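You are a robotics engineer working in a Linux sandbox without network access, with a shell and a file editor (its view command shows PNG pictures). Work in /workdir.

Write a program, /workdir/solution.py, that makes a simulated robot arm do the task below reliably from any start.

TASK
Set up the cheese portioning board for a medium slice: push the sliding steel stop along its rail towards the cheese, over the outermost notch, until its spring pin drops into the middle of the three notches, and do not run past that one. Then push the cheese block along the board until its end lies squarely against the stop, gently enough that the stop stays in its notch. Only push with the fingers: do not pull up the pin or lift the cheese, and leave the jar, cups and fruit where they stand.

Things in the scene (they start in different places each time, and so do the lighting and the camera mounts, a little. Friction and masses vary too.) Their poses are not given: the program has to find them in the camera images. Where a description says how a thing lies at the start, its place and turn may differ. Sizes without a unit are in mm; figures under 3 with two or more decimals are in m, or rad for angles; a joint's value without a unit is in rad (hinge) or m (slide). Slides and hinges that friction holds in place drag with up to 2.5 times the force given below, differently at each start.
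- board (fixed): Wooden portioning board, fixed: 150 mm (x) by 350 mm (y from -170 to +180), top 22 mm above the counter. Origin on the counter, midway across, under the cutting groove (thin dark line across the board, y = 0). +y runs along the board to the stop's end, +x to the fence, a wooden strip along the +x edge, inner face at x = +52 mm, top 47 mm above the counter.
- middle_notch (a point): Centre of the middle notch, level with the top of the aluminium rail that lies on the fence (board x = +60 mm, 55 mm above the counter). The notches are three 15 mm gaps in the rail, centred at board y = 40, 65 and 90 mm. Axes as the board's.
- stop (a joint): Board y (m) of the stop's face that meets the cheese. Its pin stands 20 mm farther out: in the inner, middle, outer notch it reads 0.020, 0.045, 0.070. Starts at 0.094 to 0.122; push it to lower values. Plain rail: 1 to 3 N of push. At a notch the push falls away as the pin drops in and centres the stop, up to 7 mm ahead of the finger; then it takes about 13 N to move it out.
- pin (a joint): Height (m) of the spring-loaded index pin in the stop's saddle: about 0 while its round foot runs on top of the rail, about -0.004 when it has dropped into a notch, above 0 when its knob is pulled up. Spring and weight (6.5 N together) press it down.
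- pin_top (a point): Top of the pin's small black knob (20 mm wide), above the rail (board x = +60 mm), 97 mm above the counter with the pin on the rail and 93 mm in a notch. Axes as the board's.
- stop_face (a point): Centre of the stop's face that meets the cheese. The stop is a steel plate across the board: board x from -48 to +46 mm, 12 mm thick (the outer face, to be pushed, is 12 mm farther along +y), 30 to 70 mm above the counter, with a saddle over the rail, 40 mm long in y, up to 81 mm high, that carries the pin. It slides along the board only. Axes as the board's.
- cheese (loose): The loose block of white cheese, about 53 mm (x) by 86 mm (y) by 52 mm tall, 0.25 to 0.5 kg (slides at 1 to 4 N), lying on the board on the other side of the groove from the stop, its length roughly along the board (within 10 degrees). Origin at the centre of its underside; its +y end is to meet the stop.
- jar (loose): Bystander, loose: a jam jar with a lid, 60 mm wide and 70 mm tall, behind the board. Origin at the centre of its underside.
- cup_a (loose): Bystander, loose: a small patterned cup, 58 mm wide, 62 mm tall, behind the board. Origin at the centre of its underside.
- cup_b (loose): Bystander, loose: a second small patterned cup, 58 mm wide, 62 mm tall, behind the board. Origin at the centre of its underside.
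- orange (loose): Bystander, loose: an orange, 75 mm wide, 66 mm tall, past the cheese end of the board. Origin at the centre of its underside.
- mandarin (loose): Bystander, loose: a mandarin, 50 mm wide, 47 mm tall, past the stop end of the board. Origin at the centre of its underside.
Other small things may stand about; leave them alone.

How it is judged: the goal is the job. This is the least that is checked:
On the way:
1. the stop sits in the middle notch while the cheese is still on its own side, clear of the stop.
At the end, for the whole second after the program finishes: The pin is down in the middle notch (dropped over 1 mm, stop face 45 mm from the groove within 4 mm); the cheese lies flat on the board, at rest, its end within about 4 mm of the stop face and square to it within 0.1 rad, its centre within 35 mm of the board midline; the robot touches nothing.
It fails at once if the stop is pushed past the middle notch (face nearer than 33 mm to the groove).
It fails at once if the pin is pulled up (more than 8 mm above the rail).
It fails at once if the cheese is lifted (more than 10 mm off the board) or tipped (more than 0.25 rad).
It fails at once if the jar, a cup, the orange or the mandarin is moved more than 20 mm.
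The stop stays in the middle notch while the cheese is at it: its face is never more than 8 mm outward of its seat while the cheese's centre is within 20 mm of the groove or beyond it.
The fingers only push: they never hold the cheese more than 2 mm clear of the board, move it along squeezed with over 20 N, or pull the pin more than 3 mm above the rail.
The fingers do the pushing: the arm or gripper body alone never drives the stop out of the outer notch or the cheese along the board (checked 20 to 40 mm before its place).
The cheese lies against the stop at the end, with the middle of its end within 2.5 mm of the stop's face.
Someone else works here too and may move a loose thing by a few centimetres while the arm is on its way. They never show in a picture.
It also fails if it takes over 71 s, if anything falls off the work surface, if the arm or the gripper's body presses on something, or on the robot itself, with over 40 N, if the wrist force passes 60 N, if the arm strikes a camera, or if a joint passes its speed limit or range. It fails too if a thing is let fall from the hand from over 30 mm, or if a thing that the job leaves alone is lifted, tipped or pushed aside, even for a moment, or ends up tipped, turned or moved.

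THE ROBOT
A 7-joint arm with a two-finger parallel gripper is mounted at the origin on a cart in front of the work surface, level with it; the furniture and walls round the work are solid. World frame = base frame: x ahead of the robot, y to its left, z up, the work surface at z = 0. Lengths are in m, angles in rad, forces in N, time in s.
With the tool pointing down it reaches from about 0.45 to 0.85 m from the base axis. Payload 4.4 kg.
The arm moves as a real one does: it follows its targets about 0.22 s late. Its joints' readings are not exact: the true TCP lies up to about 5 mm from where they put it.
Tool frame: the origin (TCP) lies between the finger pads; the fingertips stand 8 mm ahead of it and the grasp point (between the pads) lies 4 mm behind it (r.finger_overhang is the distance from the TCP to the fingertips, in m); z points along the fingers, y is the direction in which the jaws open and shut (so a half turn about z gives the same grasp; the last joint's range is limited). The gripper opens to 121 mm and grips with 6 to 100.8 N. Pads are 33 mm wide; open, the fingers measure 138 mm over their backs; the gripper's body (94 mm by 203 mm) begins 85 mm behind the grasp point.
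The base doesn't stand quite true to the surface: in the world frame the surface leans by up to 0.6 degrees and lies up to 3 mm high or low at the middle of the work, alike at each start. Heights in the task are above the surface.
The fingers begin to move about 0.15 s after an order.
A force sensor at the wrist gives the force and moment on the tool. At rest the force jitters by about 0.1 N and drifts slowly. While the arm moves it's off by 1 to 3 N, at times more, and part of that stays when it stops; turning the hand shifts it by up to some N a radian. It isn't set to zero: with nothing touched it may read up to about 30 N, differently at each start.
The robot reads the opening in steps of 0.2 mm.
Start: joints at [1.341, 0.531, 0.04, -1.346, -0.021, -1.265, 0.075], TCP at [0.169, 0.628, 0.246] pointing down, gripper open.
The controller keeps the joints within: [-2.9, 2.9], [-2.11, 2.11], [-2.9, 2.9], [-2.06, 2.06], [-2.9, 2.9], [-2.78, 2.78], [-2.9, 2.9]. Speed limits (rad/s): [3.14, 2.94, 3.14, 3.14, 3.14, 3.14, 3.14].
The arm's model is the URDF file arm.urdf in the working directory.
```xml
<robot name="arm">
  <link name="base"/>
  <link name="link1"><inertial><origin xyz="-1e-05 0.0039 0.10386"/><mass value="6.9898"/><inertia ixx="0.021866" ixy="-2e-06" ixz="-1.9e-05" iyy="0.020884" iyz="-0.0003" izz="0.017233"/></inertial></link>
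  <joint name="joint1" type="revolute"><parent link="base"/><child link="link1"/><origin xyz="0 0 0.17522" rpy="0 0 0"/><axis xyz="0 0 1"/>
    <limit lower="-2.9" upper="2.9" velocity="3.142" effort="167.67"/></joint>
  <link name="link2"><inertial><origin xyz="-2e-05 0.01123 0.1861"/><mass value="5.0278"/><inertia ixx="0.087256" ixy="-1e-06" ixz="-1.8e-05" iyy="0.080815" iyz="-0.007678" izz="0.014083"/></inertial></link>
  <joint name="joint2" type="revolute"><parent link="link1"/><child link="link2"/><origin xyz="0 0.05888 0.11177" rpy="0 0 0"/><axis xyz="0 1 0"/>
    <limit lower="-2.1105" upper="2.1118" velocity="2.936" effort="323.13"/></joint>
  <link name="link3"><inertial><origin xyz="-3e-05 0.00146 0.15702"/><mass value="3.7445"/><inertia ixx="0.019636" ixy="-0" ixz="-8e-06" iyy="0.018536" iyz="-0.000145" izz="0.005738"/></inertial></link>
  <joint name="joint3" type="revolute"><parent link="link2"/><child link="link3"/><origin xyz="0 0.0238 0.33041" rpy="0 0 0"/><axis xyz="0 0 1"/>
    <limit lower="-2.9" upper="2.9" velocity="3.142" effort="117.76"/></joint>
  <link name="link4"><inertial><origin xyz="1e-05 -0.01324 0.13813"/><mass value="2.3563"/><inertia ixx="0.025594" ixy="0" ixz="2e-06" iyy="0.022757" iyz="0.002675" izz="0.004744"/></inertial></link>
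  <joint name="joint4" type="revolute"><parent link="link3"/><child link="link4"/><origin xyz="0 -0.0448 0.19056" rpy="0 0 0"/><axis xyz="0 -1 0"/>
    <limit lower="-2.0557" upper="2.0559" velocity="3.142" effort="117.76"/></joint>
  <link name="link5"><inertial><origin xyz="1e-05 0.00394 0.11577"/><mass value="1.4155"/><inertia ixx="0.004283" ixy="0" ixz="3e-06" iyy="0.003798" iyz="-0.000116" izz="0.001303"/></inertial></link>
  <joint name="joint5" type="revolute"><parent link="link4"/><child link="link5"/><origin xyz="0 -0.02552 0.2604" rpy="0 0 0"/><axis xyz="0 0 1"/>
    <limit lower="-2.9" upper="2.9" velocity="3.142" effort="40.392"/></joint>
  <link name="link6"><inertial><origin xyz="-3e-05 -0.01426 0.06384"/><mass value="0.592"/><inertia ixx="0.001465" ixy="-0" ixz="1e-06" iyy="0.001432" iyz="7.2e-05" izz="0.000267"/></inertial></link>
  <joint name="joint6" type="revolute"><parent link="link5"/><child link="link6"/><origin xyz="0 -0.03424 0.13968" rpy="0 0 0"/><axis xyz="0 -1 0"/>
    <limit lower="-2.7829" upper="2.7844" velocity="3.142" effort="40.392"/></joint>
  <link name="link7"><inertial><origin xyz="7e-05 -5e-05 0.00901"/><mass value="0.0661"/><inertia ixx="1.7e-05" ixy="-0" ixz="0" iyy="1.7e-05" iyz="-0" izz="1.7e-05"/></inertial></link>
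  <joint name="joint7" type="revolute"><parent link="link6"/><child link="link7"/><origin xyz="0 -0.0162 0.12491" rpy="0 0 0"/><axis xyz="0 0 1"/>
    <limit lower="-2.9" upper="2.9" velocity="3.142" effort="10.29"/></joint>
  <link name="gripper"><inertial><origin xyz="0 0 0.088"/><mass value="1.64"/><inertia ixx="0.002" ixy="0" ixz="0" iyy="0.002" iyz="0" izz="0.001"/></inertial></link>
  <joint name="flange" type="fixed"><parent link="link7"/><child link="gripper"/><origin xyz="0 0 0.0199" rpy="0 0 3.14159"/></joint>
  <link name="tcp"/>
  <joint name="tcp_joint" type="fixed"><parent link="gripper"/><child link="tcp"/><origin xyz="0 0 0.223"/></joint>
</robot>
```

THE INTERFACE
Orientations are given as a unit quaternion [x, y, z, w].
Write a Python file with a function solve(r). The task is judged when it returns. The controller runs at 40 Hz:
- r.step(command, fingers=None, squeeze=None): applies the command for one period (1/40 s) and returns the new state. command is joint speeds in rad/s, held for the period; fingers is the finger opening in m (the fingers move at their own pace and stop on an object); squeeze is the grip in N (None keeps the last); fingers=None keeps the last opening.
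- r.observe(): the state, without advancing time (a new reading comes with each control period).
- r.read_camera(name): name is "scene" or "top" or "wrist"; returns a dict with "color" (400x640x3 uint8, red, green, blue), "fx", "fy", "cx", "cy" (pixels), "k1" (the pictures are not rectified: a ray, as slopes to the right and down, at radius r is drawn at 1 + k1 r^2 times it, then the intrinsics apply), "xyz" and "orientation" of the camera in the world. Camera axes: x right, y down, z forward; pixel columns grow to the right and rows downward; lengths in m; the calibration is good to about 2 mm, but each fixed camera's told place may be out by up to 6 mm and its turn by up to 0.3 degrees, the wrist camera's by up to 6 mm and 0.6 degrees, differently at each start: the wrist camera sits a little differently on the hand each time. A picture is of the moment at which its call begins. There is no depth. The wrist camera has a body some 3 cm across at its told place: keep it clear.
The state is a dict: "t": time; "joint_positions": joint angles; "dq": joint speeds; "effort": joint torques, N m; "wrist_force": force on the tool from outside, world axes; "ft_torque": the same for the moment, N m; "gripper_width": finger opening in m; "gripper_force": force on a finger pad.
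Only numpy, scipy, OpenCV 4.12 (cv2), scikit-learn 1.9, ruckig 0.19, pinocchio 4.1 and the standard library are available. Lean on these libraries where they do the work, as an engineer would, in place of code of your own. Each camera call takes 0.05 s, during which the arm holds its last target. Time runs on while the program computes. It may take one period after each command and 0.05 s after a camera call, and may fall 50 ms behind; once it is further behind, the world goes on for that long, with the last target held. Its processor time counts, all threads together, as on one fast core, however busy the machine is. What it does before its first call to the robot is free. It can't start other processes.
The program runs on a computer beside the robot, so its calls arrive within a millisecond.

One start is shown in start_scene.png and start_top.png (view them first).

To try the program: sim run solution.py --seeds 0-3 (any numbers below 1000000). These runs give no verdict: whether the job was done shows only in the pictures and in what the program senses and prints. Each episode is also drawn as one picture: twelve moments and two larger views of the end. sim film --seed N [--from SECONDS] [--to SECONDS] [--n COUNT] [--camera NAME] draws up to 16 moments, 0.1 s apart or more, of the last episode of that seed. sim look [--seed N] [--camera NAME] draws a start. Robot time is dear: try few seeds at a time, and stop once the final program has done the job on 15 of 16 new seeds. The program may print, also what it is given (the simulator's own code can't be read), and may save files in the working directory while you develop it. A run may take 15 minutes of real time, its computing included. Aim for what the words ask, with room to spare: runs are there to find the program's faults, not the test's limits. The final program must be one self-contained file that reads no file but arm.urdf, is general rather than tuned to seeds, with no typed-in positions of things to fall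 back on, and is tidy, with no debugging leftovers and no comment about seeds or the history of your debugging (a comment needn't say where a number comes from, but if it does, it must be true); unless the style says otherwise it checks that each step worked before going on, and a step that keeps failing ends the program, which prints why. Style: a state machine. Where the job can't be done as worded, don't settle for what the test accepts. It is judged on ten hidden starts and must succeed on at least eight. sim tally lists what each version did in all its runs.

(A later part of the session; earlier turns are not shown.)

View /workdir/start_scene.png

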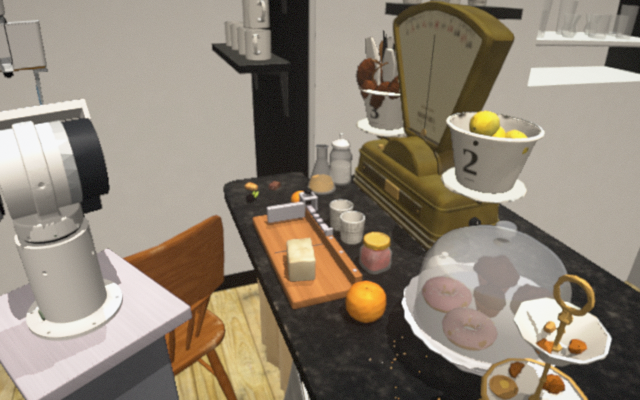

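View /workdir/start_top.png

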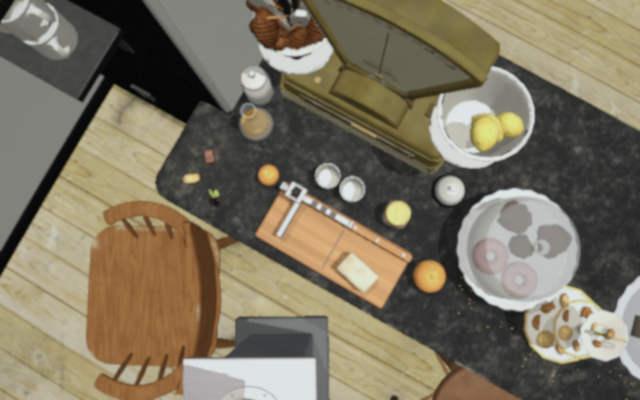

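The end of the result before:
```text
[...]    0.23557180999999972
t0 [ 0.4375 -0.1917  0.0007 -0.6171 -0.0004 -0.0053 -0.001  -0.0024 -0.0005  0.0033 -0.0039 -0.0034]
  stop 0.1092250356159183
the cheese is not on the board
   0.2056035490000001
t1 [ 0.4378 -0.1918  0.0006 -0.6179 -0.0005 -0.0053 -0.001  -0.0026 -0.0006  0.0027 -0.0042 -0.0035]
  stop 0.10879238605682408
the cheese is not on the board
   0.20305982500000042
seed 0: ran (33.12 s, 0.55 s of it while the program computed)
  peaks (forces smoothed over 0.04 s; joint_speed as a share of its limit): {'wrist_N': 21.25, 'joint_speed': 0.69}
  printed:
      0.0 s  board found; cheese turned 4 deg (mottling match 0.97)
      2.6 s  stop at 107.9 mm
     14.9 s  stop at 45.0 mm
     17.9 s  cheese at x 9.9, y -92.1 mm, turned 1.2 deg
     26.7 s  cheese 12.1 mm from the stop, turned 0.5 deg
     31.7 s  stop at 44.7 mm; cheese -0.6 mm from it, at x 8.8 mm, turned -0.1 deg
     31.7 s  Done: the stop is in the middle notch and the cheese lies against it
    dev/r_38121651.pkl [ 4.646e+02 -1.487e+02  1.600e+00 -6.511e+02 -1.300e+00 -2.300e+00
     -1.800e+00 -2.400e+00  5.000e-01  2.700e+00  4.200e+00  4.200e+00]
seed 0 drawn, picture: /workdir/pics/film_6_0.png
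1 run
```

View /workdir/pics/film_6_0.png

```bash
cd /workdir; cat > dev/fl.py <<'E'
import pickle,sys,numpy as np
np.set_printoptions(precision=1,suppress=True,linewidth=200)
log,shots=pickle.load(open(sys.argv[1],'rb'));n=int(sys.argv[2])
for s,c,p,f,tag in log[::n]:
    if tag in sys.argv[3:] and p[2]<.09: print('%.2f'%s['t'],tag[:6],'cmd',c[:3]*1e3,'%.0f'%np.degrees(c[3]),'meas',p*1e3,'F',f,'w %.1f g %.1f'%(s['gripper_width']*1e3,s['gripper_force']),'Mz %.2f'%s['ft_torque'][2])
E
python dev/fl.py dev/r_38121651.pkl 4 SET_STOP; python dev/fl.py dev/r_38121651.pkl 4 PUSH_CHEESE SEAT_CHEESE
```

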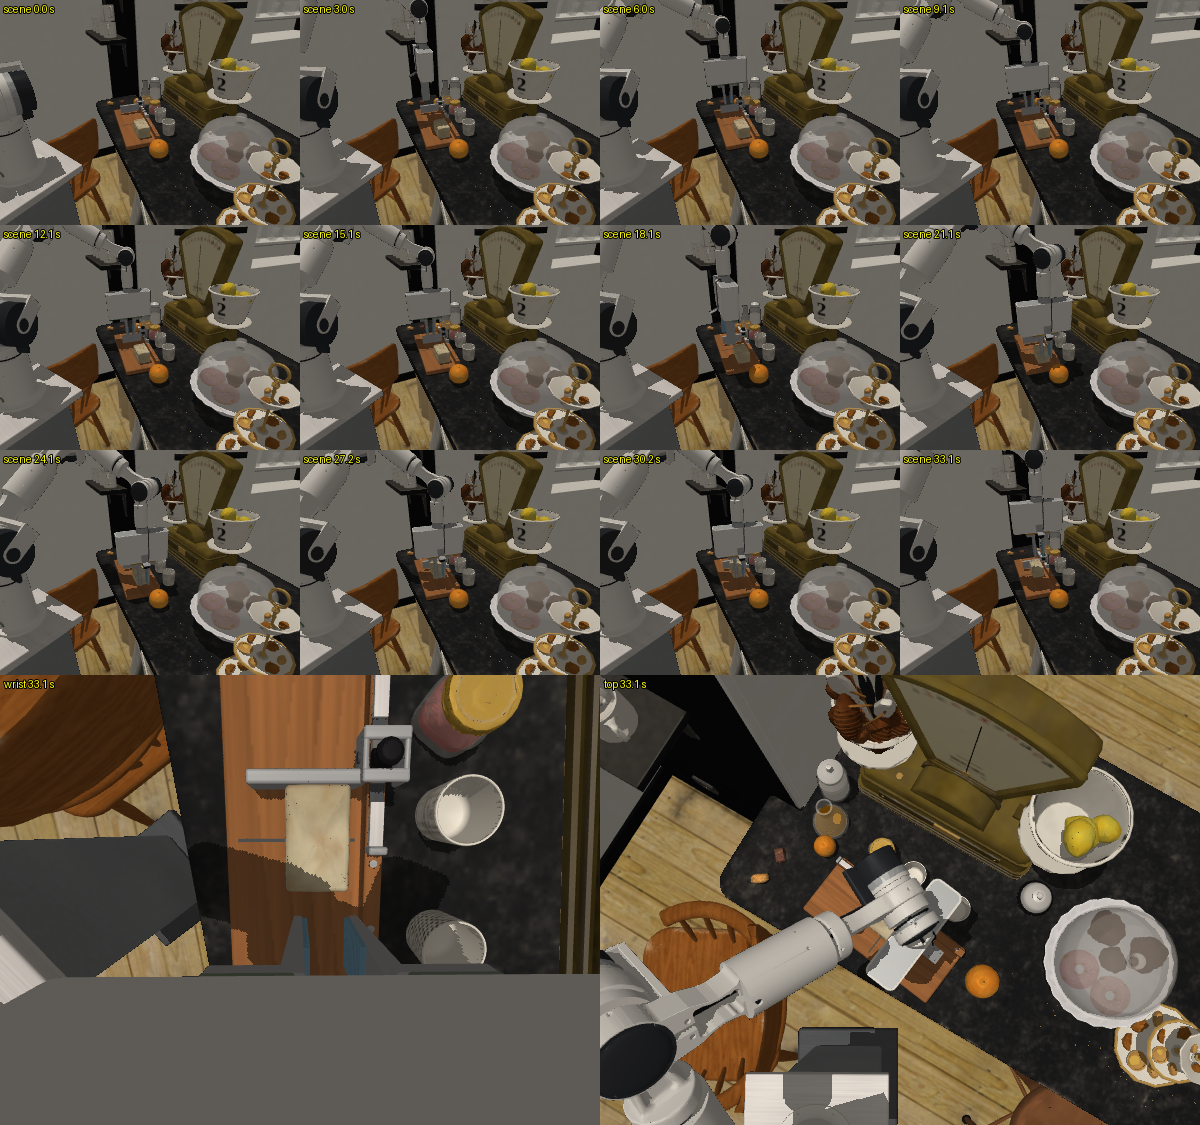

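```text
5.10 SET_ST cmd [ -0.  144.7  76. ] -90 meas [ -1.  145.7  89.9] F [-0.4 -0.3 -0.8] w 24.0 g 0.0 Mz 0.16
5.20 SET_ST cmd [  0.  144.7  75.6] -90 meas [ -0.6 144.8  85.8] F [ 0.2 -0.5 -0.6] w 24.0 g 0.0 Mz 0.15
5.30 SET_ST cmd [  0.  144.7  74.2] -90 meas [ -0.2 144.7  84.4] F [ 0.2  0.1 -0.1] w 24.0 g 0.0 Mz 0.16
5.40 SET_ST cmd [  0.  144.7  72.7] -90 meas [  0.  144.8  83.5] F [-0.3  0.1 -0.1] w 24.0 g 0.0 Mz 0.15
5.50 SET_ST cmd [  0.  144.7  71.2] -90 meas [  0.1 144.8  82.2] F [-0.1 -0.4  0. ] w 24.0 g 0.0 Mz 0.16
5.60 SET_ST cmd [  0.  144.7  69.7] -90 meas [  0.1 144.8  80.6] F [-0.  -0.3  0.2] w 24.0 g 0.0 Mz 0.15
5.70 SET_ST cmd [  0.  144.7  68.2] -90 meas [  0.1 144.7  79.1] F [-0.  -0.2  0.2] w 24.0 g 0.0 Mz 0.15
5.80 SET_ST cmd [ -0.  144.7  66.7] -90 meas [  0.1 144.7  77.5] F [0.1 0.  0.2] w 24.0 g 0.0 Mz 0.15
5.90 SET_ST cmd [ -0.  144.7  65.2] -90 meas [  0.1 144.7  76. ] F [ 0.3 -0.3  0.4] w 24.0 g 0.0 Mz 0.16
6.00 SET_ST cmd [  0.  144.7  64. ] -90 meas [  0.1 144.7  74.5] F [0.3 0.4 0.5] w 24.0 g 0.0 Mz 0.15
6.10 SET_ST cmd [ -0.  144.7  63.9] -90 meas [  0.1 144.6  73.1] F [-0.1  0.3  0.2] w 24.0 g 0.0 Mz 0.16
6.20 SET_ST cmd [  0.  144.7  61.4] -90 meas [  0.1 144.6  72.3] F [ 0.1 -0.   0.4] w 24.0 g 0.0 Mz 0.16
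6.30 SET_ST cmd [ -0.  144.7  57.4] -90 meas [  0.2 144.8  71.1] F [-0.  -0.4  0.5] w 24.0 g 0.0 Mz 0.16
6.40 SET_ST cmd [  0.  144.7  53.4] -90 meas [  0.2 144.8  68.3] F [ 0.  -0.2  0.1] w 24.0 g 0.0 Mz 0.15
6.50 SET_ST cmd [  0.  144.7  49.4] -90 meas [  0.1 144.7  64.6] F [-0.3 -0.3  0.1] w 24.0 g 0.0 Mz 0.15
6.60 SET_ST cmd [  0.  144.7  45.8] -90 meas [  0.1 144.6  60.6] F [ 0.1 -0.4  0.1] w 24.0 g 0.0 Mz 0.15
6.70 SET_ST cmd [  0.  144.7  45. ] -90 meas [  0.  144.5  56.8] F [0.5 0.3 0.2] w 24.0 g 0.0 Mz 0.15
6.80 SET_ST cmd [  0.  144.7  45. ] -90 meas [ -0.  144.4  54.3] F [-0.1 -0.2 -0.1] w 24.0 g 0.0 Mz 0.15
6.90 SET_ST cmd [  0.  144.7  45. ] -90 meas [  0.  144.5  53.5] F [-0.1 -0.3  0.4] w 24.0 g 0.0 Mz 0.15
7.00 SET_ST cmd [  0.  144.7  45. ] -90 meas [  0.1 144.7  53.4] F [-0.2  0.1  0.2] w 24.0 g 0.0 Mz 0.16
7.10 SET_ST cmd [  0.  144.7  45. ] -90 meas [  0.1 144.7  53.3] F [-0.1  0.1 -0. ] w 24.0 g 0.0 Mz 0.16
7.20 SET_ST cmd [  0.  143.9  45. ] -90 meas [  0.1 144.7  53.3] F [-0.1  0.1 -0.1] w 24.0 g 0.0 Mz 0.16
7.30 SET_ST cmd [  0.  141.9  45. ] -90 meas [  0.1 144.4  53.1] F [ 0.1  0.2 -0.1] w 24.0 g 0.0 Mz 0.16
7.40 SET_ST cmd [ -0.  139.9  45. ] -90 meas [  0.  143.   52.8] F [0.1 0.1 0.3] w 24.0 g 0.0 Mz 0.15
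7.50 SET_ST cmd [  0.  137.9  45. ] -90 meas [ -0.1 141.1  52.5] F [ 0.1  0.  -0. ] w 24.0 g 0.0 Mz 0.16
7.60 SET_ST cmd [ -0.  135.9  45. ] -90 meas [ -0.  139.2  52.6] F [ 0.1  0.1 -0.2] w 24.0 g 0.0 Mz 0.16
7.70 SET_ST cmd [  0.  133.9  45. ] -90 meas [  0.1 137.3  52.9] F [-0.   0.1 -0.3] w 24.0 g 0.0 Mz 0.16
7.80 SET_ST cmd [ -0.  131.9  45. ] -90 meas [  0.1 136.8  52.9] F [0.  5.6 0.2] w 24.0 g 2.1 Mz 0.08
7.90 SET_ST cmd [ -0.  129.9  45. ] -90 meas [  0.  135.4  52.9] F [0.1 5.2 0.1] w 24.0 g 2.5 Mz 0.07
8.00 SET_ST cmd [  0.  127.9  45. ] -90 meas [  0.  133.3  52.9] F [0.2 5.2 0.8] w 24.0 g 2.3 Mz 0.08
8.10 SET_ST cmd [  0.  125.9  45. ] -90 meas [  0.  131.3  53. ] F [0.4 5.4 1.6] w 24.0 g 2.6 Mz 0.07
8.20 SET_ST cmd [  0.  123.9  45. ] -90 meas [  0.  129.2  53. ] F [0.1 4.9 1.9] w 24.0 g 2.3 Mz 0.08
8.30 SET_ST cmd [ -0.  121.9  45. ] -90 meas [ -0. 127.  53.] F [0.6 5.1 2.2] w 24.0 g 2.4 Mz 0.08
8.40 SET_ST cmd [ -0.  119.9  45. ] -90 meas [ -0.  124.7  53. ] F [0.5 4.7 3.1] w 24.0 g 2.5 Mz 0.07
8.50 SET_ST cmd [ -0.  117.9  45. ] -90 meas [ -0.  122.5  53. ] F [0.5 5.1 3.5] w 24.0 g 2.5 Mz 0.08
8.60 SET_ST cmd [  0.  115.9  45. ] -90 meas [ -0.  120.3  52.9] F [0.7 4.8 3.9] w 24.0 g 2.4 Mz 0.08
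8.70 SET_ST cmd [  0.  113.9  45. ] -90 meas [ -0.1 118.1  52.9] F [0.6 5.2 4.8] w 24.0 g 2.5 Mz 0.07
8.80 SET_ST cmd [ -0.  111.9  45. ] -90 meas [ -0.1 116.   52.9] F [0.6 5.2 4.6] w 24.0 g 2.5 Mz 0.08
8.90 SET_ST cmd [ -0.  109.9  45. ] -90 meas [ -0.1 113.9  53. ] F [0.4 5.  4.3] w 24.0 g 2.3 Mz 0.08
9.00 SET_ST cmd [ -0.  107.9  45. ] -90 meas [ -0.1 111.8  53. ] F [0.3 4.7 5.2] w 24.0 g 2.7 Mz 0.07
9.10 SET_ST cmd [  0.  105.9  45. ] -90 meas [ -0.1 109.8  53. ] F [0.1 4.7 4.7] w 24.0 g 2.4 Mz 0.07
9.20 SET_ST cmd [  0.  103.9  45. ] -90 meas [ -0.1 107.6  53. ] F [0.4 4.1 2.9] w 24.0 g 1.5 Mz 0.09
9.30 SET_ST cmd [ -0.  102.5  45. ] -90 meas [ -0.1 104.9  52.9] F [0.6 2.1 1.9] w 24.0 g 1.2 Mz 0.12
9.40 SET_ST cmd [ -0.  102.4  45. ] -90 meas [ -0.1 102.8  52.8] F [0.4 0.3 0.5] w 24.0 g 0.2 Mz 0.15
9.50 SET_ST cmd [  0.  101.6  45. ] -90 meas [ -0.3 101.6  52.8] F [-0.1 -0.2 -0.4] w 24.0 g 0.0 Mz 0.16
9.60 SET_ST cmd [ -0.  100.8  45. ] -90 meas [ -0.2 101.1  52.8] F [0.3 0.1 0.1] w 24.0 g 0.0 Mz 0.16
9.70 SET_ST cmd [ -0. 100.  45.] -90 meas [ -0.1 100.6  53. ] F [ 0.2 -0.  -0.1] w 24.0 g 0.1 Mz 0.15
9.80 SET_ST cmd [-0.  99.2 45. ] -90 meas [ -0.1 100.5  53. ] F [-0.1  2.  -1.2] w 24.0 g 0.9 Mz 0.11
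9.90 SET_ST cmd [ 0.  98.4 45. ] -90 meas [ -0.1 100.3  53. ] F [-0.4  3.3 -1.8] w 24.0 g 1.7 Mz 0.08
10.00 SET_ST cmd [ 0.  97.6 45. ] -90 meas [-0.1 99.8 53. ] F [-0.3  4.2 -2. ] w 24.0 g 1.9 Mz 0.07
10.10 SET_ST cmd [-0.  96.8 45. ] -90 meas [-0.1 99.  53. ] F [-0.5  5.1 -1.6] w 24.0 g 2.7 Mz 0.04
10.20 SET_ST cmd [-0. 96. 45.] -90 meas [-0.1 98.6 53.1] F [-0.7  7.  -2.6] w 24.0 g 3.6 Mz 0.02
10.30 SET_ST cmd [-0.  95.2 45. ] -90 meas [-0.1 98.4 53.1] F [-0.6  8.8 -2.3] w 24.0 g 4.4 Mz -0.01
10.40 SET_ST cmd [-0.  94.4 45. ] -90 meas [-0.1 98.2 53.1] F [-0.9  9.9 -1.7] w 24.0 g 4.9 Mz -0.03
10.50 SET_ST cmd [ 0.  93.6 45. ] -90 meas [-0.1 98.  53.1] F [-0.8 11.4 -1. ] w 24.0 g 5.6 Mz -0.05
10.60 SET_ST cmd [-0.  92.8 45. ] -90 meas [-0.1 97.9 53.1] F [-0.7 13.1 -0.4] w 24.0 g 6.4 Mz -0.07
10.70 SET_ST cmd [-0. 92. 45.] -90 meas [-0.1 97.7 53.1] F [-0.7 14.4 -0. ] w 24.0 g 7.1 Mz -0.10
10.80 SET_ST cmd [-0.  91.2 45. ] -90 meas [-0.1 97.6 53.1] F [-1.  15.8  0.4] w 24.0 g 7.9 Mz -0.12
10.90 SET_ST cmd [-0.  90.4 45. ] -90 meas [-0.1 97.6 53.2] F [-1.  17.7  1.2] w 24.0 g 8.7 Mz -0.13
11.00 SET_ST cmd [ 0.  89.6 45. ] -90 meas [-0.1 97.  53.2] F [-0.8 17.9  0.5] w 24.0 g 8.8 Mz -0.13
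11.10 SET_ST cmd [-0.  88.8 45. ] -90 meas [-0.1 96.7 53.2] F [-0.9 18.8  1.6] w 24.0 g 9.5 Mz -0.15
11.20 SET_ST cmd [-0. 88. 45.] -90 meas [-0.1 96.5 53.2] F [-1.2 20.5  2.1] w 24.0 g 10.2 Mz -0.17
11.30 SET_ST cmd [-0.  87.2 45. ] -90 meas [-0.1 96.2 53.2] F [-1.4 16.9  2.4] w 24.0 g 8.5 Mz -0.14
11.40 SET_ST cmd [-0.  86.4 45. ] -90 meas [-0.2 93.  53.1] F [-0.5  7.3  3.5] w 24.0 g 3.9 Mz 0.01
11.50 SET_ST cmd [-0.  85.6 45. ] -90 meas [-0.1 88.7 53.1] F [-0.4  3.4  0.8] w 24.0 g 2.0 Mz 0.08
11.60 SET_ST cmd [ 0.  84.8 45. ] -90 meas [-0.1 87.2 53.1] F [-1.   5.   3.4] w 24.0 g 2.6 Mz 0.04
11.70 SET_ST cmd [-0. 84. 45.] -90 meas [-0.1 86.  53. ] F [-1.2  5.1  3.6] w 24.0 g 2.6 Mz 0.04
11.80 SET_ST cmd [-0.  83.2 45. ] -90 meas [-0.1 84.9 53. ] F [-1.4  5.1  3.9] w 24.0 g 2.6 Mz 0.04
11.90 SET_ST cmd [-0.  82.4 45. ] -90 meas [-0.1 84.  53. ] F [-1.4  4.2  3.6] w 24.0 g 2.1 Mz 0.06
12.00 SET_ST cmd [-0.  81.6 45. ] -90 meas [-0.1 83.  53. ] F [-1.7  4.8  3.5] w 24.0 g 2.0 Mz 0.05
12.10 SET_ST cmd [ 0.  80.8 45. ] -90 meas [-0.1 82.  53. ] F [-1.6  3.   2.2] w 24.0 g 1.6 Mz 0.07
12.20 SET_ST cmd [-0. 80. 45.] -90 meas [-0.1 81.1 53. ] F [-0.9  2.6  1.9] w 24.0 g 1.2 Mz 0.08
12.30 SET_ST cmd [-0.  79.2 45. ] -90 meas [-0.  80.1 52.9] F [-1.5  2.   0.9] w 24.0 g 1.0 Mz 0.10
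12.40 SET_ST cmd [-0.  78.5 45. ] -90 meas [ 0.  79.2 52.9] F [-1.5  1.5  0.3] w 24.0 g 0.8 Mz 0.10
12.50 SET_ST cmd [ 0.  78.5 45. ] -90 meas [ 0.2 78.4 52.9] F [-0.3  0.7 -0.2] w 24.0 g 0.2 Mz 0.15
12.60 SET_ST cmd [ 0.  78.5 45. ] -90 meas [ 0.3 77.9 53. ] F [ 0.   0.7 -0.4] w 24.0 g 0.2 Mz 0.14
12.70 SET_ST cmd [ 0.  78.5 45. ] -90 meas [ 0.4 77.9 53.1] F [ 0.1  0.3 -0.2] w 24.0 g 0.0 Mz 0.16
12.80 SET_ST cmd [ 0.  78.4 45. ] -90 meas [ 0.4 77.9 53.1] F [ 0.   0.3 -0.1] w 24.0 g 0.0 Mz 0.16
12.90 SET_ST cmd [-0. 78. 45.] -90 meas [ 0.4 77.9 53.2] F [ 0.1  0.4 -0. ] w 24.0 g 0.0 Mz 0.16
13.00 SET_ST cmd [ 0.  77.6 45. ] -90 meas [ 0.3 77.8 53.2] F [ 0.3  0.3 -0.2] w 24.0 g 0.0 Mz 0.16
13.10 SET_ST cmd [-0.  77.2 45. ] -90 meas [ 0.2 77.5 53.2] F [ 0.1  0.3 -0.3] w 24.0 g 0.0 Mz 0.16
13.20 SET_ST cmd [ 0.  76.8 45. ] -90 meas [ 0.1 77.2 53.1] F [0.1 0.2 0. ] w 24.0 g 0.0 Mz 0.16
13.30 SET_ST cmd [-0.  76.4 45. ] -90 meas [ 0.  76.9 53.1] F [ 0.3 -0.  -0.5] w 24.0 g 0.0 Mz 0.15
13.40 SET_ST cmd [-0. 76. 45.] -90 meas [-0.  76.5 53.1] F [ 0.   0.  -0.1] w 24.0 g 0.0 Mz 0.16
13.50 SET_ST cmd [-0.  75.6 45. ] -90 meas [ 0.1 76.1 53.1] F [-0.   0.1 -0.2] w 24.0 g 0.0 Mz 0.15
13.60 SET_ST cmd [-0.  75.2 45. ] -90 meas [ 0.1 75.8 53.1] F [-0.1  0.5 -0.1] w 24.0 g 0.4 Mz 0.14
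13.70 SET_ST cmd [-0.  74.8 45. ] -90 meas [ 0.1 75.7 53.1] F [ 0.1  1.7 -0.2] w 24.0 g 0.8 Mz 0.13
13.80 SET_ST cmd [-0.  74.4 45. ] -90 meas [ 0.1 75.6 53.2] F [-0.3  2.2 -0.2] w 24.0 g 0.9 Mz 0.12
13.90 SET_ST cmd [ 0. 74. 45.] -90 meas [ 0.1 75.3 53.2] F [-0.4  3.8 -0.2] w 24.0 g 1.9 Mz 0.08
14.00 SET_ST cmd [ 0.  73.6 45. ] -90 meas [ 0.1 75.  53.2] F [-0.5  5.   0.4] w 24.0 g 2.4 Mz 0.07
14.10 SET_ST cmd [ 0.  74.1 45. ] -90 meas [ 0.1 74.6 53.2] F [-0.9  3.8  0.9] w 24.0 g 1.9 Mz 0.08
14.20 SET_ST cmd [-0.  74.4 45. ] -90 meas [ 0.1 74.4 53.2] F [-0.7  4.5  0.8] w 24.0 g 2.1 Mz 0.07
14.30 SET_ST cmd [ 0. 77. 45.] -90 meas [ 0.1 74.3 53.1] F [-0.3  4.7  1.3] w 24.0 g 2.2 Mz 0.07
14.40 SET_ST cmd [-0.  81.2 45. ] -90 meas [ 0.1 74.4 53.2] F [ 0.2  1.1 -1.6] w 24.0 g 0.6 Mz 0.13
14.50 SET_ST cmd [ 0.  82.3 45. ] -90 meas [ 0.6 76.1 53.3] F [0.1 0.2 0.1] w 24.0 g 0.0 Mz 0.15
20.38 PUSH_C cmd [  11.6 -159.8   79.3] 91 meas [  11.3 -160.    89.3] F [ 0.3 -0.2 -0.3] w 24.0 g 0.0 Mz -0.17
20.48 PUSH_C cmd [  11.6 -159.8   77.8] 91 meas [  11.5 -159.9   88.1] F [ 0.2 -0.1  0.1] w 24.0 g 0.0 Mz -0.17
20.57 PUSH_C cmd [  11.6 -159.8   76.3] 91 meas [  11.7 -159.8   87.1] F [ 0.3 -0.   0.1] w 24.0 g 0.0 Mz -0.17
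20.68 PUSH_C cmd [  11.6 -159.8   74.8] 91 meas [  11.7 -159.8   85.7] F [ 0.3  0.  -0.2] w 24.0 g 0.0 Mz -0.17
20.77 PUSH_C cmd [  11.6 -159.8   73.3] 91 meas [  11.7 -159.8   84.2] F [-0.  -0.4  0.1] w 24.0 g 0.0 Mz -0.16
20.88 PUSH_C cmd [  11.6 -159.8   71.8] 91 meas [  11.7 -159.8   82.6] F [ 0.4 -0.3  0.2] w 24.0 g 0.0 Mz -0.16
20.98 PUSH_C cmd [  11.6 -159.8   70.3] 91 meas [  11.7 -159.8   81.1] F [ 0.4 -0.2 -0.2] w 24.0 g 0.0 Mz -0.16
21.07 PUSH_C cmd [  11.6 -159.8   68.8] 91 meas [  11.6 -159.9   79.6] F [ 0.4 -0.  -0. ] w 24.0 g 0.0 Mz -0.16
21.18 PUSH_C cmd [  11.6 -159.8   68. ] 91 meas [  11.6 -159.9   78.1] F [ 0.1 -0.3  0.2] w 24.0 g 0.0 Mz -0.16
21.27 PUSH_C cmd [  11.6 -159.8   67.6] 91 meas [  11.6 -159.9   76.9] F [0.  0.1 0.1] w 24.0 g 0.0 Mz -0.16
21.38 PUSH_C cmd [  11.6 -159.8   64.4] 91 meas [  11.6 -159.9   76.1] F [-0.1 -0.2  0.6] w 24.0 g 0.0 Mz -0.15
21.48 PUSH_C cmd [  11.6 -159.8   60.4] 91 meas [  11.8 -159.7   74.5] F [ 0.  -0.2  0.5] w 24.0 g 0.0 Mz -0.16
21.57 PUSH_C cmd [  11.6 -159.8   56.4] 91 meas [  11.8 -159.7   71.4] F [-0.2  0.2  0.1] w 24.0 g 0.0 Mz -0.16
21.68 PUSH_C cmd [  11.6 -159.8   52.4] 91 meas [  11.6 -159.8   67.5] F [-0.1 -0.2  0. ] w 24.0 g 0.0 Mz -0.15
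21.77 PUSH_C cmd [  11.6 -159.8   48.4] 91 meas [  11.6 -159.9   63.6] F [-0.   0.2  0. ] w 24.0 g 0.0 Mz -0.16
21.88 PUSH_C cmd [  11.6 -159.8   44.4] 91 meas [  11.6 -159.9   59.6] F [ 0.3 -0.4  0.1] w 24.0 g 0.0 Mz -0.17
21.98 PUSH_C cmd [  11.6 -159.8   40.8] 91 meas [  11.6 -159.9   55.7] F [-0.1 -0.3  0.4] w 24.0 g 0.0 Mz -0.17
22.07 PUSH_C cmd [  11.6 -159.8   40. ] 91 meas [  11.6 -159.9   51.9] F [ 0.3 -0.3  0.1] w 24.0 g 0.0 Mz -0.16
22.18 PUSH_C cmd [  11.6 -159.8   40. ] 91 meas [  11.4 -160.    49.4] F [-0.  -0.2 -0.2] w 24.0 g 0.0 Mz -0.16
22.27 PUSH_C cmd [  11.6 -159.8   40. ] 91 meas [  11.5 -160.    48.5] F [-0.  -0.2 -0. ] w 24.0 g 0.0 Mz -0.17
22.38 PUSH_C cmd [  11.6 -159.8   40. ] 91 meas [  11.7 -159.8   48.3] F [0.1 0.2 0.1] w 24.0 g 0.0 Mz -0.17
22.48 PUSH_C cmd [  11.6 -159.8   40. ] 91 meas [  11.7 -159.8   48.3] F [0.2 0.1 0. ] w 24.0 g 0.0 Mz -0.16
22.57 PUSH_C cmd [  11.6 -158.9   40. ] 91 meas [  11.7 -159.8   48.2] F [-0.2 -0.1  0. ] w 24.0 g 0.0 Mz -0.17
22.68 PUSH_C cmd [  11.5 -156.5   40. ] 91 meas [  11.7 -159.8   48.2] F [ 0.2 -0.7 -0. ] w 24.0 g 0.0 Mz -0.16
22.77 PUSH_C cmd [  11.5 -154.    40. ] 91 meas [  11.6 -158.8   48.1] F [ 0.1 -0.6 -0.2] w 24.0 g 0.0 Mz -0.17
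22.88 PUSH_C cmd [  11.4 -151.5   40. ] 91 meas [  11.6 -156.6   48.1] F [-0.1  0.1 -0.1] w 24.0 g 0.0 Mz -0.16
22.98 PUSH_C cmd [  11.3 -149.    40. ] 91 meas [  11.5 -154.    48.1] F [-0.3 -0.4 -0.3] w 24.0 g 0.0 Mz -0.16
23.07 PUSH_C cmd [  11.2 -146.5   40. ] 91 meas [  11.4 -151.3   48.1] F [ 0.9 -2.2 -0.1] w 24.0 g 0.3 Mz -0.17
23.18 PUSH_C cmd [  11.1 -144.    40. ] 91 meas [  11.4 -148.7   48. ] F [-0.5 -1.1 -0.4] w 24.0 g 0.3 Mz -0.16
23.27 PUSH_C cmd [  11.  -141.5   40. ] 91 meas [  11.2 -146.2   48. ] F [-0.1 -0.9 -0.6] w 24.0 g 0.3 Mz -0.16
23.38 PUSH_C cmd [  10.9 -139.    40. ] 91 meas [  11.1 -143.7   48. ] F [-0.  -0.7 -0.8] w 24.0 g 0.3 Mz -0.17
23.48 PUSH_C cmd [  10.8 -136.5   40. ] 91 meas [  11.  -141.2   48. ] F [ 0.3 -1.1 -0.7] w 24.0 g 0.3 Mz -0.16
23.57 PUSH_C cmd [  10.7 -134.    40. ] 91 meas [  10.9 -138.7   48. ] F [ 0.3 -0.6 -0.7] w 24.0 g 0.3 Mz -0.16
23.68 PUSH_C cmd [  10.6 -131.5   40. ] 91 meas [  10.7 -136.2   48. ] F [-0.4 -1.4 -0.5] w 24.0 g 0.3 Mz -0.17
23.77 PUSH_C cmd [  10.5 -129.    40. ] 91 meas [  10.6 -133.8   48. ] F [-0.1 -0.8  0.5] w 24.0 g 0.4 Mz -0.16
23.88 PUSH_C cmd [  10.4 -126.5   40. ] 91 meas [  10.4 -131.4   48. ] F [ 0.1 -1.1  1. ] w 24.0 g 0.4 Mz -0.16
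23.98 PUSH_C cmd [  10.3 -124.    40. ] 91 meas [  10.2 -128.9   47.9] F [ 0.4 -1.4  0.7] w 24.0 g 0.5 Mz -0.16
24.07 PUSH_C cmd [  10.2 -121.5   40. ] 91 meas [  10.1 -126.5   47.9] F [-0.2 -0.7 -0.4] w 24.0 g 0.4 Mz -0.16
24.18 PUSH_C cmd [  10.1 -119.    40. ] 91 meas [  10.2 -123.9   47.9] F [ 0.  -0.8 -0.6] w 24.0 g 0.3 Mz -0.16
24.27 PUSH_C cmd [  10.1 -116.5   40. ] 91 meas [  10.1 -121.3   48. ] F [ 0.2 -0.8 -0.6] w 24.0 g 0.3 Mz -0.15
24.38 PUSH_C cmd [  10. -114.   40.] 91 meas [  10.1 -118.7   48. ] F [-0.2 -0.8 -0.7] w 24.0 g 0.3 Mz -0.16
24.48 PUSH_C cmd [   9.9 -111.5   40. ] 91 meas [  10.1 -116.2   48. ] F [-0.2 -1.1 -0.6] w 24.0 g 0.3 Mz -0.16
24.57 PUSH_C cmd [   9.8 -109.    40. ] 91 meas [  10.  -113.7   48. ] F [ 0.2 -0.7 -0.7] w 24.0 g 0.3 Mz -0.16
24.68 PUSH_C cmd [   9.8 -106.5   40. ] 90 meas [   9.9 -111.2   48. ] F [-0.  -0.7 -0.5] w 24.0 g 0.3 Mz -0.16
24.77 PUSH_C cmd [   9.7 -104.    40. ] 90 meas [   9.9 -108.7   48. ] F [-0.2 -1.1 -0.6] w 24.0 g 0.3 Mz -0.16
24.88 PUSH_C cmd [   9.6 -101.5   40. ] 90 meas [   9.8 -106.2   48. ] F [-0.2 -0.8 -0.6] w 24.0 g 0.3 Mz -0.16
24.98 PUSH_C cmd [  9.6 -99.   40. ] 90 meas [   9.7 -103.7   48. ] F [ 0.2 -0.9 -0.8] w 24.0 g 0.3 Mz -0.16
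25.07 PUSH_C cmd [  9.5 -96.5  40. ] 90 meas [   9.7 -101.2   48. ] F [ 0.3 -0.7 -0.8] w 24.0 g 0.3 Mz -0.15
25.18 PUSH_C cmd [  9.4 -94.1  40. ] 90 meas [  9.6 -98.7  48. ] F [ 0.1 -1.1 -0.6] w 24.0 g 0.3 Mz -0.17
25.27 PUSH_C cmd [  9.4 -91.6  40. ] 90 meas [  9.5 -96.2  48. ] F [ 0.2 -1.  -0.4] w 24.0 g 0.3 Mz -0.16
25.38 PUSH_C cmd [  9.3 -89.1  40. ] 90 meas [  9.5 -93.7  48. ] F [ 0.  -1.  -0.5] w 24.0 g 0.3 Mz -0.16
25.48 PUSH_C cmd [  9.2 -86.6  40. ] 90 meas [  9.4 -91.2  48. ] F [ 0.2 -0.6 -0.8] w 24.0 g 0.3 Mz -0.16
25.57 PUSH_C cmd [  9.2 -84.1  40. ] 90 meas [  9.4 -88.7  48. ] F [ 0.4 -0.8 -0.8] w 24.0 g 0.3 Mz -0.16
25.68 PUSH_C cmd [  9.2 -81.6  40. ] 90 meas [  9.3 -86.2  48. ] F [-0.1 -0.9 -0.6] w 24.0 g 0.3 Mz -0.17
25.77 PUSH_C cmd [  9.2 -79.1  40. ] 90 meas [  9.3 -83.6  48. ] F [-0.2 -0.7 -0.5] w 24.0 g 0.3 Mz -0.16
25.88 PUSH_C cmd [  9.2 -76.6  40. ] 90 meas [  9.3 -81.1  48. ] F [-0.  -0.8 -0.5] w 24.0 g 0.3 Mz -0.17
25.98 PUSH_C cmd [  9.2 -74.1  40. ] 90 meas [  9.2 -78.7  48. ] F [-0.3 -1.1 -0.5] w 24.0 g 0.3 Mz -0.16
26.07 PUSH_C cmd [  9.2 -71.6  40. ] 90 meas [  9.2 -76.2  48. ] F [ 0.2 -1.  -0.5] w 24.0 g 0.3 Mz -0.16
26.18 PUSH_C cmd [  9.2 -69.6  40. ] 90 meas [  9.2 -73.7  48. ] F [ 0.1 -0.8 -1. ] w 24.0 g 0.3 Mz -0.15
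26.27 SEAT_C cmd [  9.2 -69.5  40. ] 90 meas [  9.2 -71.5  48. ] F [-0.1 -0.9 -0.7] w 24.0 g 0.3 Mz -0.17
26.38 SEAT_C cmd [  9.2 -69.5  40. ] 90 meas [  9.2 -70.2  48. ] F [ 0.4 -0.8 -0.6] w 24.0 g 0.3 Mz -0.16
26.48 SEAT_C cmd [  9.2 -69.5  40. ] 90 meas [  9.2 -69.8  48. ] F [ 0.1 -1.  -0.7] w 24.0 g 0.3 Mz -0.16
26.57 SEAT_C cmd [  9.2 -69.5  40. ] 90 meas [  9.2 -69.7  48. ] F [ 0.1 -0.9 -0.7] w 24.0 g 0.3 Mz -0.16
26.68 SEAT_C cmd [  9.2 -69.5  40. ] 90 meas [  9.2 -69.7  48. ] F [ 0.  -0.9 -0.7] w 24.0 g 0.3 Mz -0.16
26.82 SEAT_C cmd [  8.5 -68.5  40.1] 90 meas [  8.6 -69.   48.2] F [ 0.  -1.1 -0.7] w 24.0 g 0.3 Mz -0.15
26.93 SEAT_C cmd [  8.5 -67.7  40.1] 90 meas [  8.6 -68.9  48.2] F [-0.2 -1.  -0.7] w 24.0 g 0.3 Mz -0.15
27.02 SEAT_C cmd [  8.5 -66.9  40.1] 90 meas [  8.6 -68.4  48.2] F [ 0.2 -1.2 -0.6] w 24.0 g 0.3 Mz -0.16
27.12 SEAT_C cmd [  8.5 -66.1  40.1] 90 meas [  8.6 -67.6  48.2] F [ 0.1 -0.9 -0.7] w 24.0 g 0.3 Mz -0.16
27.23 SEAT_C cmd [  8.5 -65.3  40.1] 90 meas [  8.6 -66.9  48.2] F [-0.1 -0.9 -0.3] w 24.0 g 0.3 Mz -0.16
27.32 SEAT_C cmd [  8.5 -64.5  40.1] 90 meas [  8.6 -66.1  48.2] F [ 0.2 -0.6 -0.1] w 24.0 g 0.3 Mz -0.16
27.43 SEAT_C cmd [  8.5 -63.7  40. ] 90 meas [  8.6 -65.3  48.1] F [ 0.  -0.9  0.2] w 24.0 g 0.4 Mz -0.16
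27.52 SEAT_C cmd [  8.5 -62.9  40. ] 90 meas [  8.6 -64.5  48.1] F [ 0.1 -0.9  0.4] w 24.0 g 0.4 Mz -0.16
27.62 SEAT_C cmd [  8.5 -62.1  40. ] 90 meas [  8.6 -63.7  48.1] F [ 0.1 -1.2  1. ] w 24.0 g 0.4 Mz -0.16
27.73 SEAT_C cmd [  8.5 -61.5  40. ] 90 meas [  8.6 -63.   48.1] F [-0.1 -1.2  0.7] w 24.0 g 0.5 Mz -0.16
27.82 SEAT_C cmd [  8.5 -61.4  40. ] 90 meas [  8.6 -62.2  48.1] F [-0.  -1.3  0.8] w 24.0 g 0.4 Mz -0.16
27.93 SEAT_C cmd [  8.5 -61.1  40. ] 90 meas [  8.6 -61.8  48.1] F [ 0.1 -1.4  0.9] w 24.0 g 0.5 Mz -0.16
28.02 SEAT_C cmd [  8.5 -60.8  40. ] 90 meas [  8.5 -61.5  48.1] F [ 0.1 -1.1  0.8] w 24.0 g 0.5 Mz -0.16
28.12 SEAT_C cmd [  8.5 -60.5  40. ] 90 meas [  8.5 -61.2  48.1] F [ 0.  -0.9  0.7] w 24.0 g 0.5 Mz -0.16
28.23 SEAT_C cmd [  8.5 -60.2  40. ] 90 meas [  8.5 -60.9  48.1] F [-0.  -1.2  0.9] w 24.0 g 0.5 Mz -0.15
28.32 SEAT_C cmd [  8.5 -59.9  40. ] 90 meas [  8.5 -60.6  48.1] F [ 0.1 -1.3  0.9] w 24.0 g 0.5 Mz -0.16
28.43 SEAT_C cmd [  8.5 -59.6  40. ] 90 meas [  8.5 -60.3  48.1] F [ 0.  -1.3  1. ] w 24.0 g 0.5 Mz -0.16
28.52 SEAT_C cmd [  8.5 -59.3  40. ] 90 meas [  8.5 -60.   48.1] F [ 0.1 -1.3  0.8] w 24.0 g 0.5 Mz -0.15
28.62 SEAT_C cmd [  8.5 -59.   40. ] 90 meas [  8.5 -59.7  48.1] F [ 0.  -1.1  0.6] w 24.0 g 0.5 Mz -0.16
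28.73 SEAT_C cmd [  8.5 -58.7  40. ] 90 meas [  8.6 -59.3  48.1] F [-0.  -1.1  0.9] w 24.0 g 0.5 Mz -0.16
28.82 SEAT_C cmd [  8.5 -58.4  40. ] 90 meas [  8.6 -59.   48.1] F [-0.1 -1.3  0.7] w 24.0 g 0.5 Mz -0.15
28.93 SEAT_C cmd [  8.5 -58.1  40. ] 90 meas [  8.6 -58.7  48.1] F [ 0.1 -1.2  0.9] w 24.0 g 0.4 Mz -0.16
29.02 SEAT_C cmd [  8.5 -57.8  40. ] 90 meas [  8.6 -58.4  48.1] F [-0.1 -0.9  0.9] w 24.0 g 0.4 Mz -0.16
29.12 SEAT_C cmd [  8.5 -57.5  40. ] 90 meas [  8.6 -58.1  48. ] F [ 0.1 -1.5  1. ] w 24.0 g 0.7 Mz -0.16
29.23 SEAT_C cmd [  8.5 -57.2  40. ] 90 meas [  8.5 -58.   48. ] F [-0.2 -4.   2.2] w 24.0 g 1.6 Mz -0.16
29.32 SEAT_C cmd [  8.5 -56.9  40. ] 90 meas [  8.5 -57.9  48. ] F [-0.  -4.9  3. ] w 24.0 g 2.3 Mz -0.17
29.43 SEAT_C cmd [  8.5 -57.5  40. ] 90 meas [  8.5 -57.9  48.1] F [-0.2 -5.9  2.9] w 24.0 g 2.8 Mz -0.19
29.52 SEAT_C cmd [  8.5 -57.9  40. ] 90 meas [  8.5 -57.8  48. ] F [-0.1 -5.8  2.9] w 24.0 g 2.8 Mz -0.18
29.62 SEAT_C cmd [  8.5 -60.5  40. ] 90 meas [  8.5 -57.8  48.1] F [-0.  -5.6  2.8] w 24.0 g 2.8 Mz -0.22
29.73 SEAT_C cmd [  8.5 -63.5  40. ] 90 meas [  8.7 -58.   48. ] F [-0.1  0.1 -0.2] w 24.0 g 0.0 Mz -0.16
29.82 SEAT_C cmd [  8.5 -65.4  40. ] 90 meas [  8.9 -59.8  47.9] F [-0.1  0.5  0. ] w 24.0 g 0.0 Mz -0.17
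```

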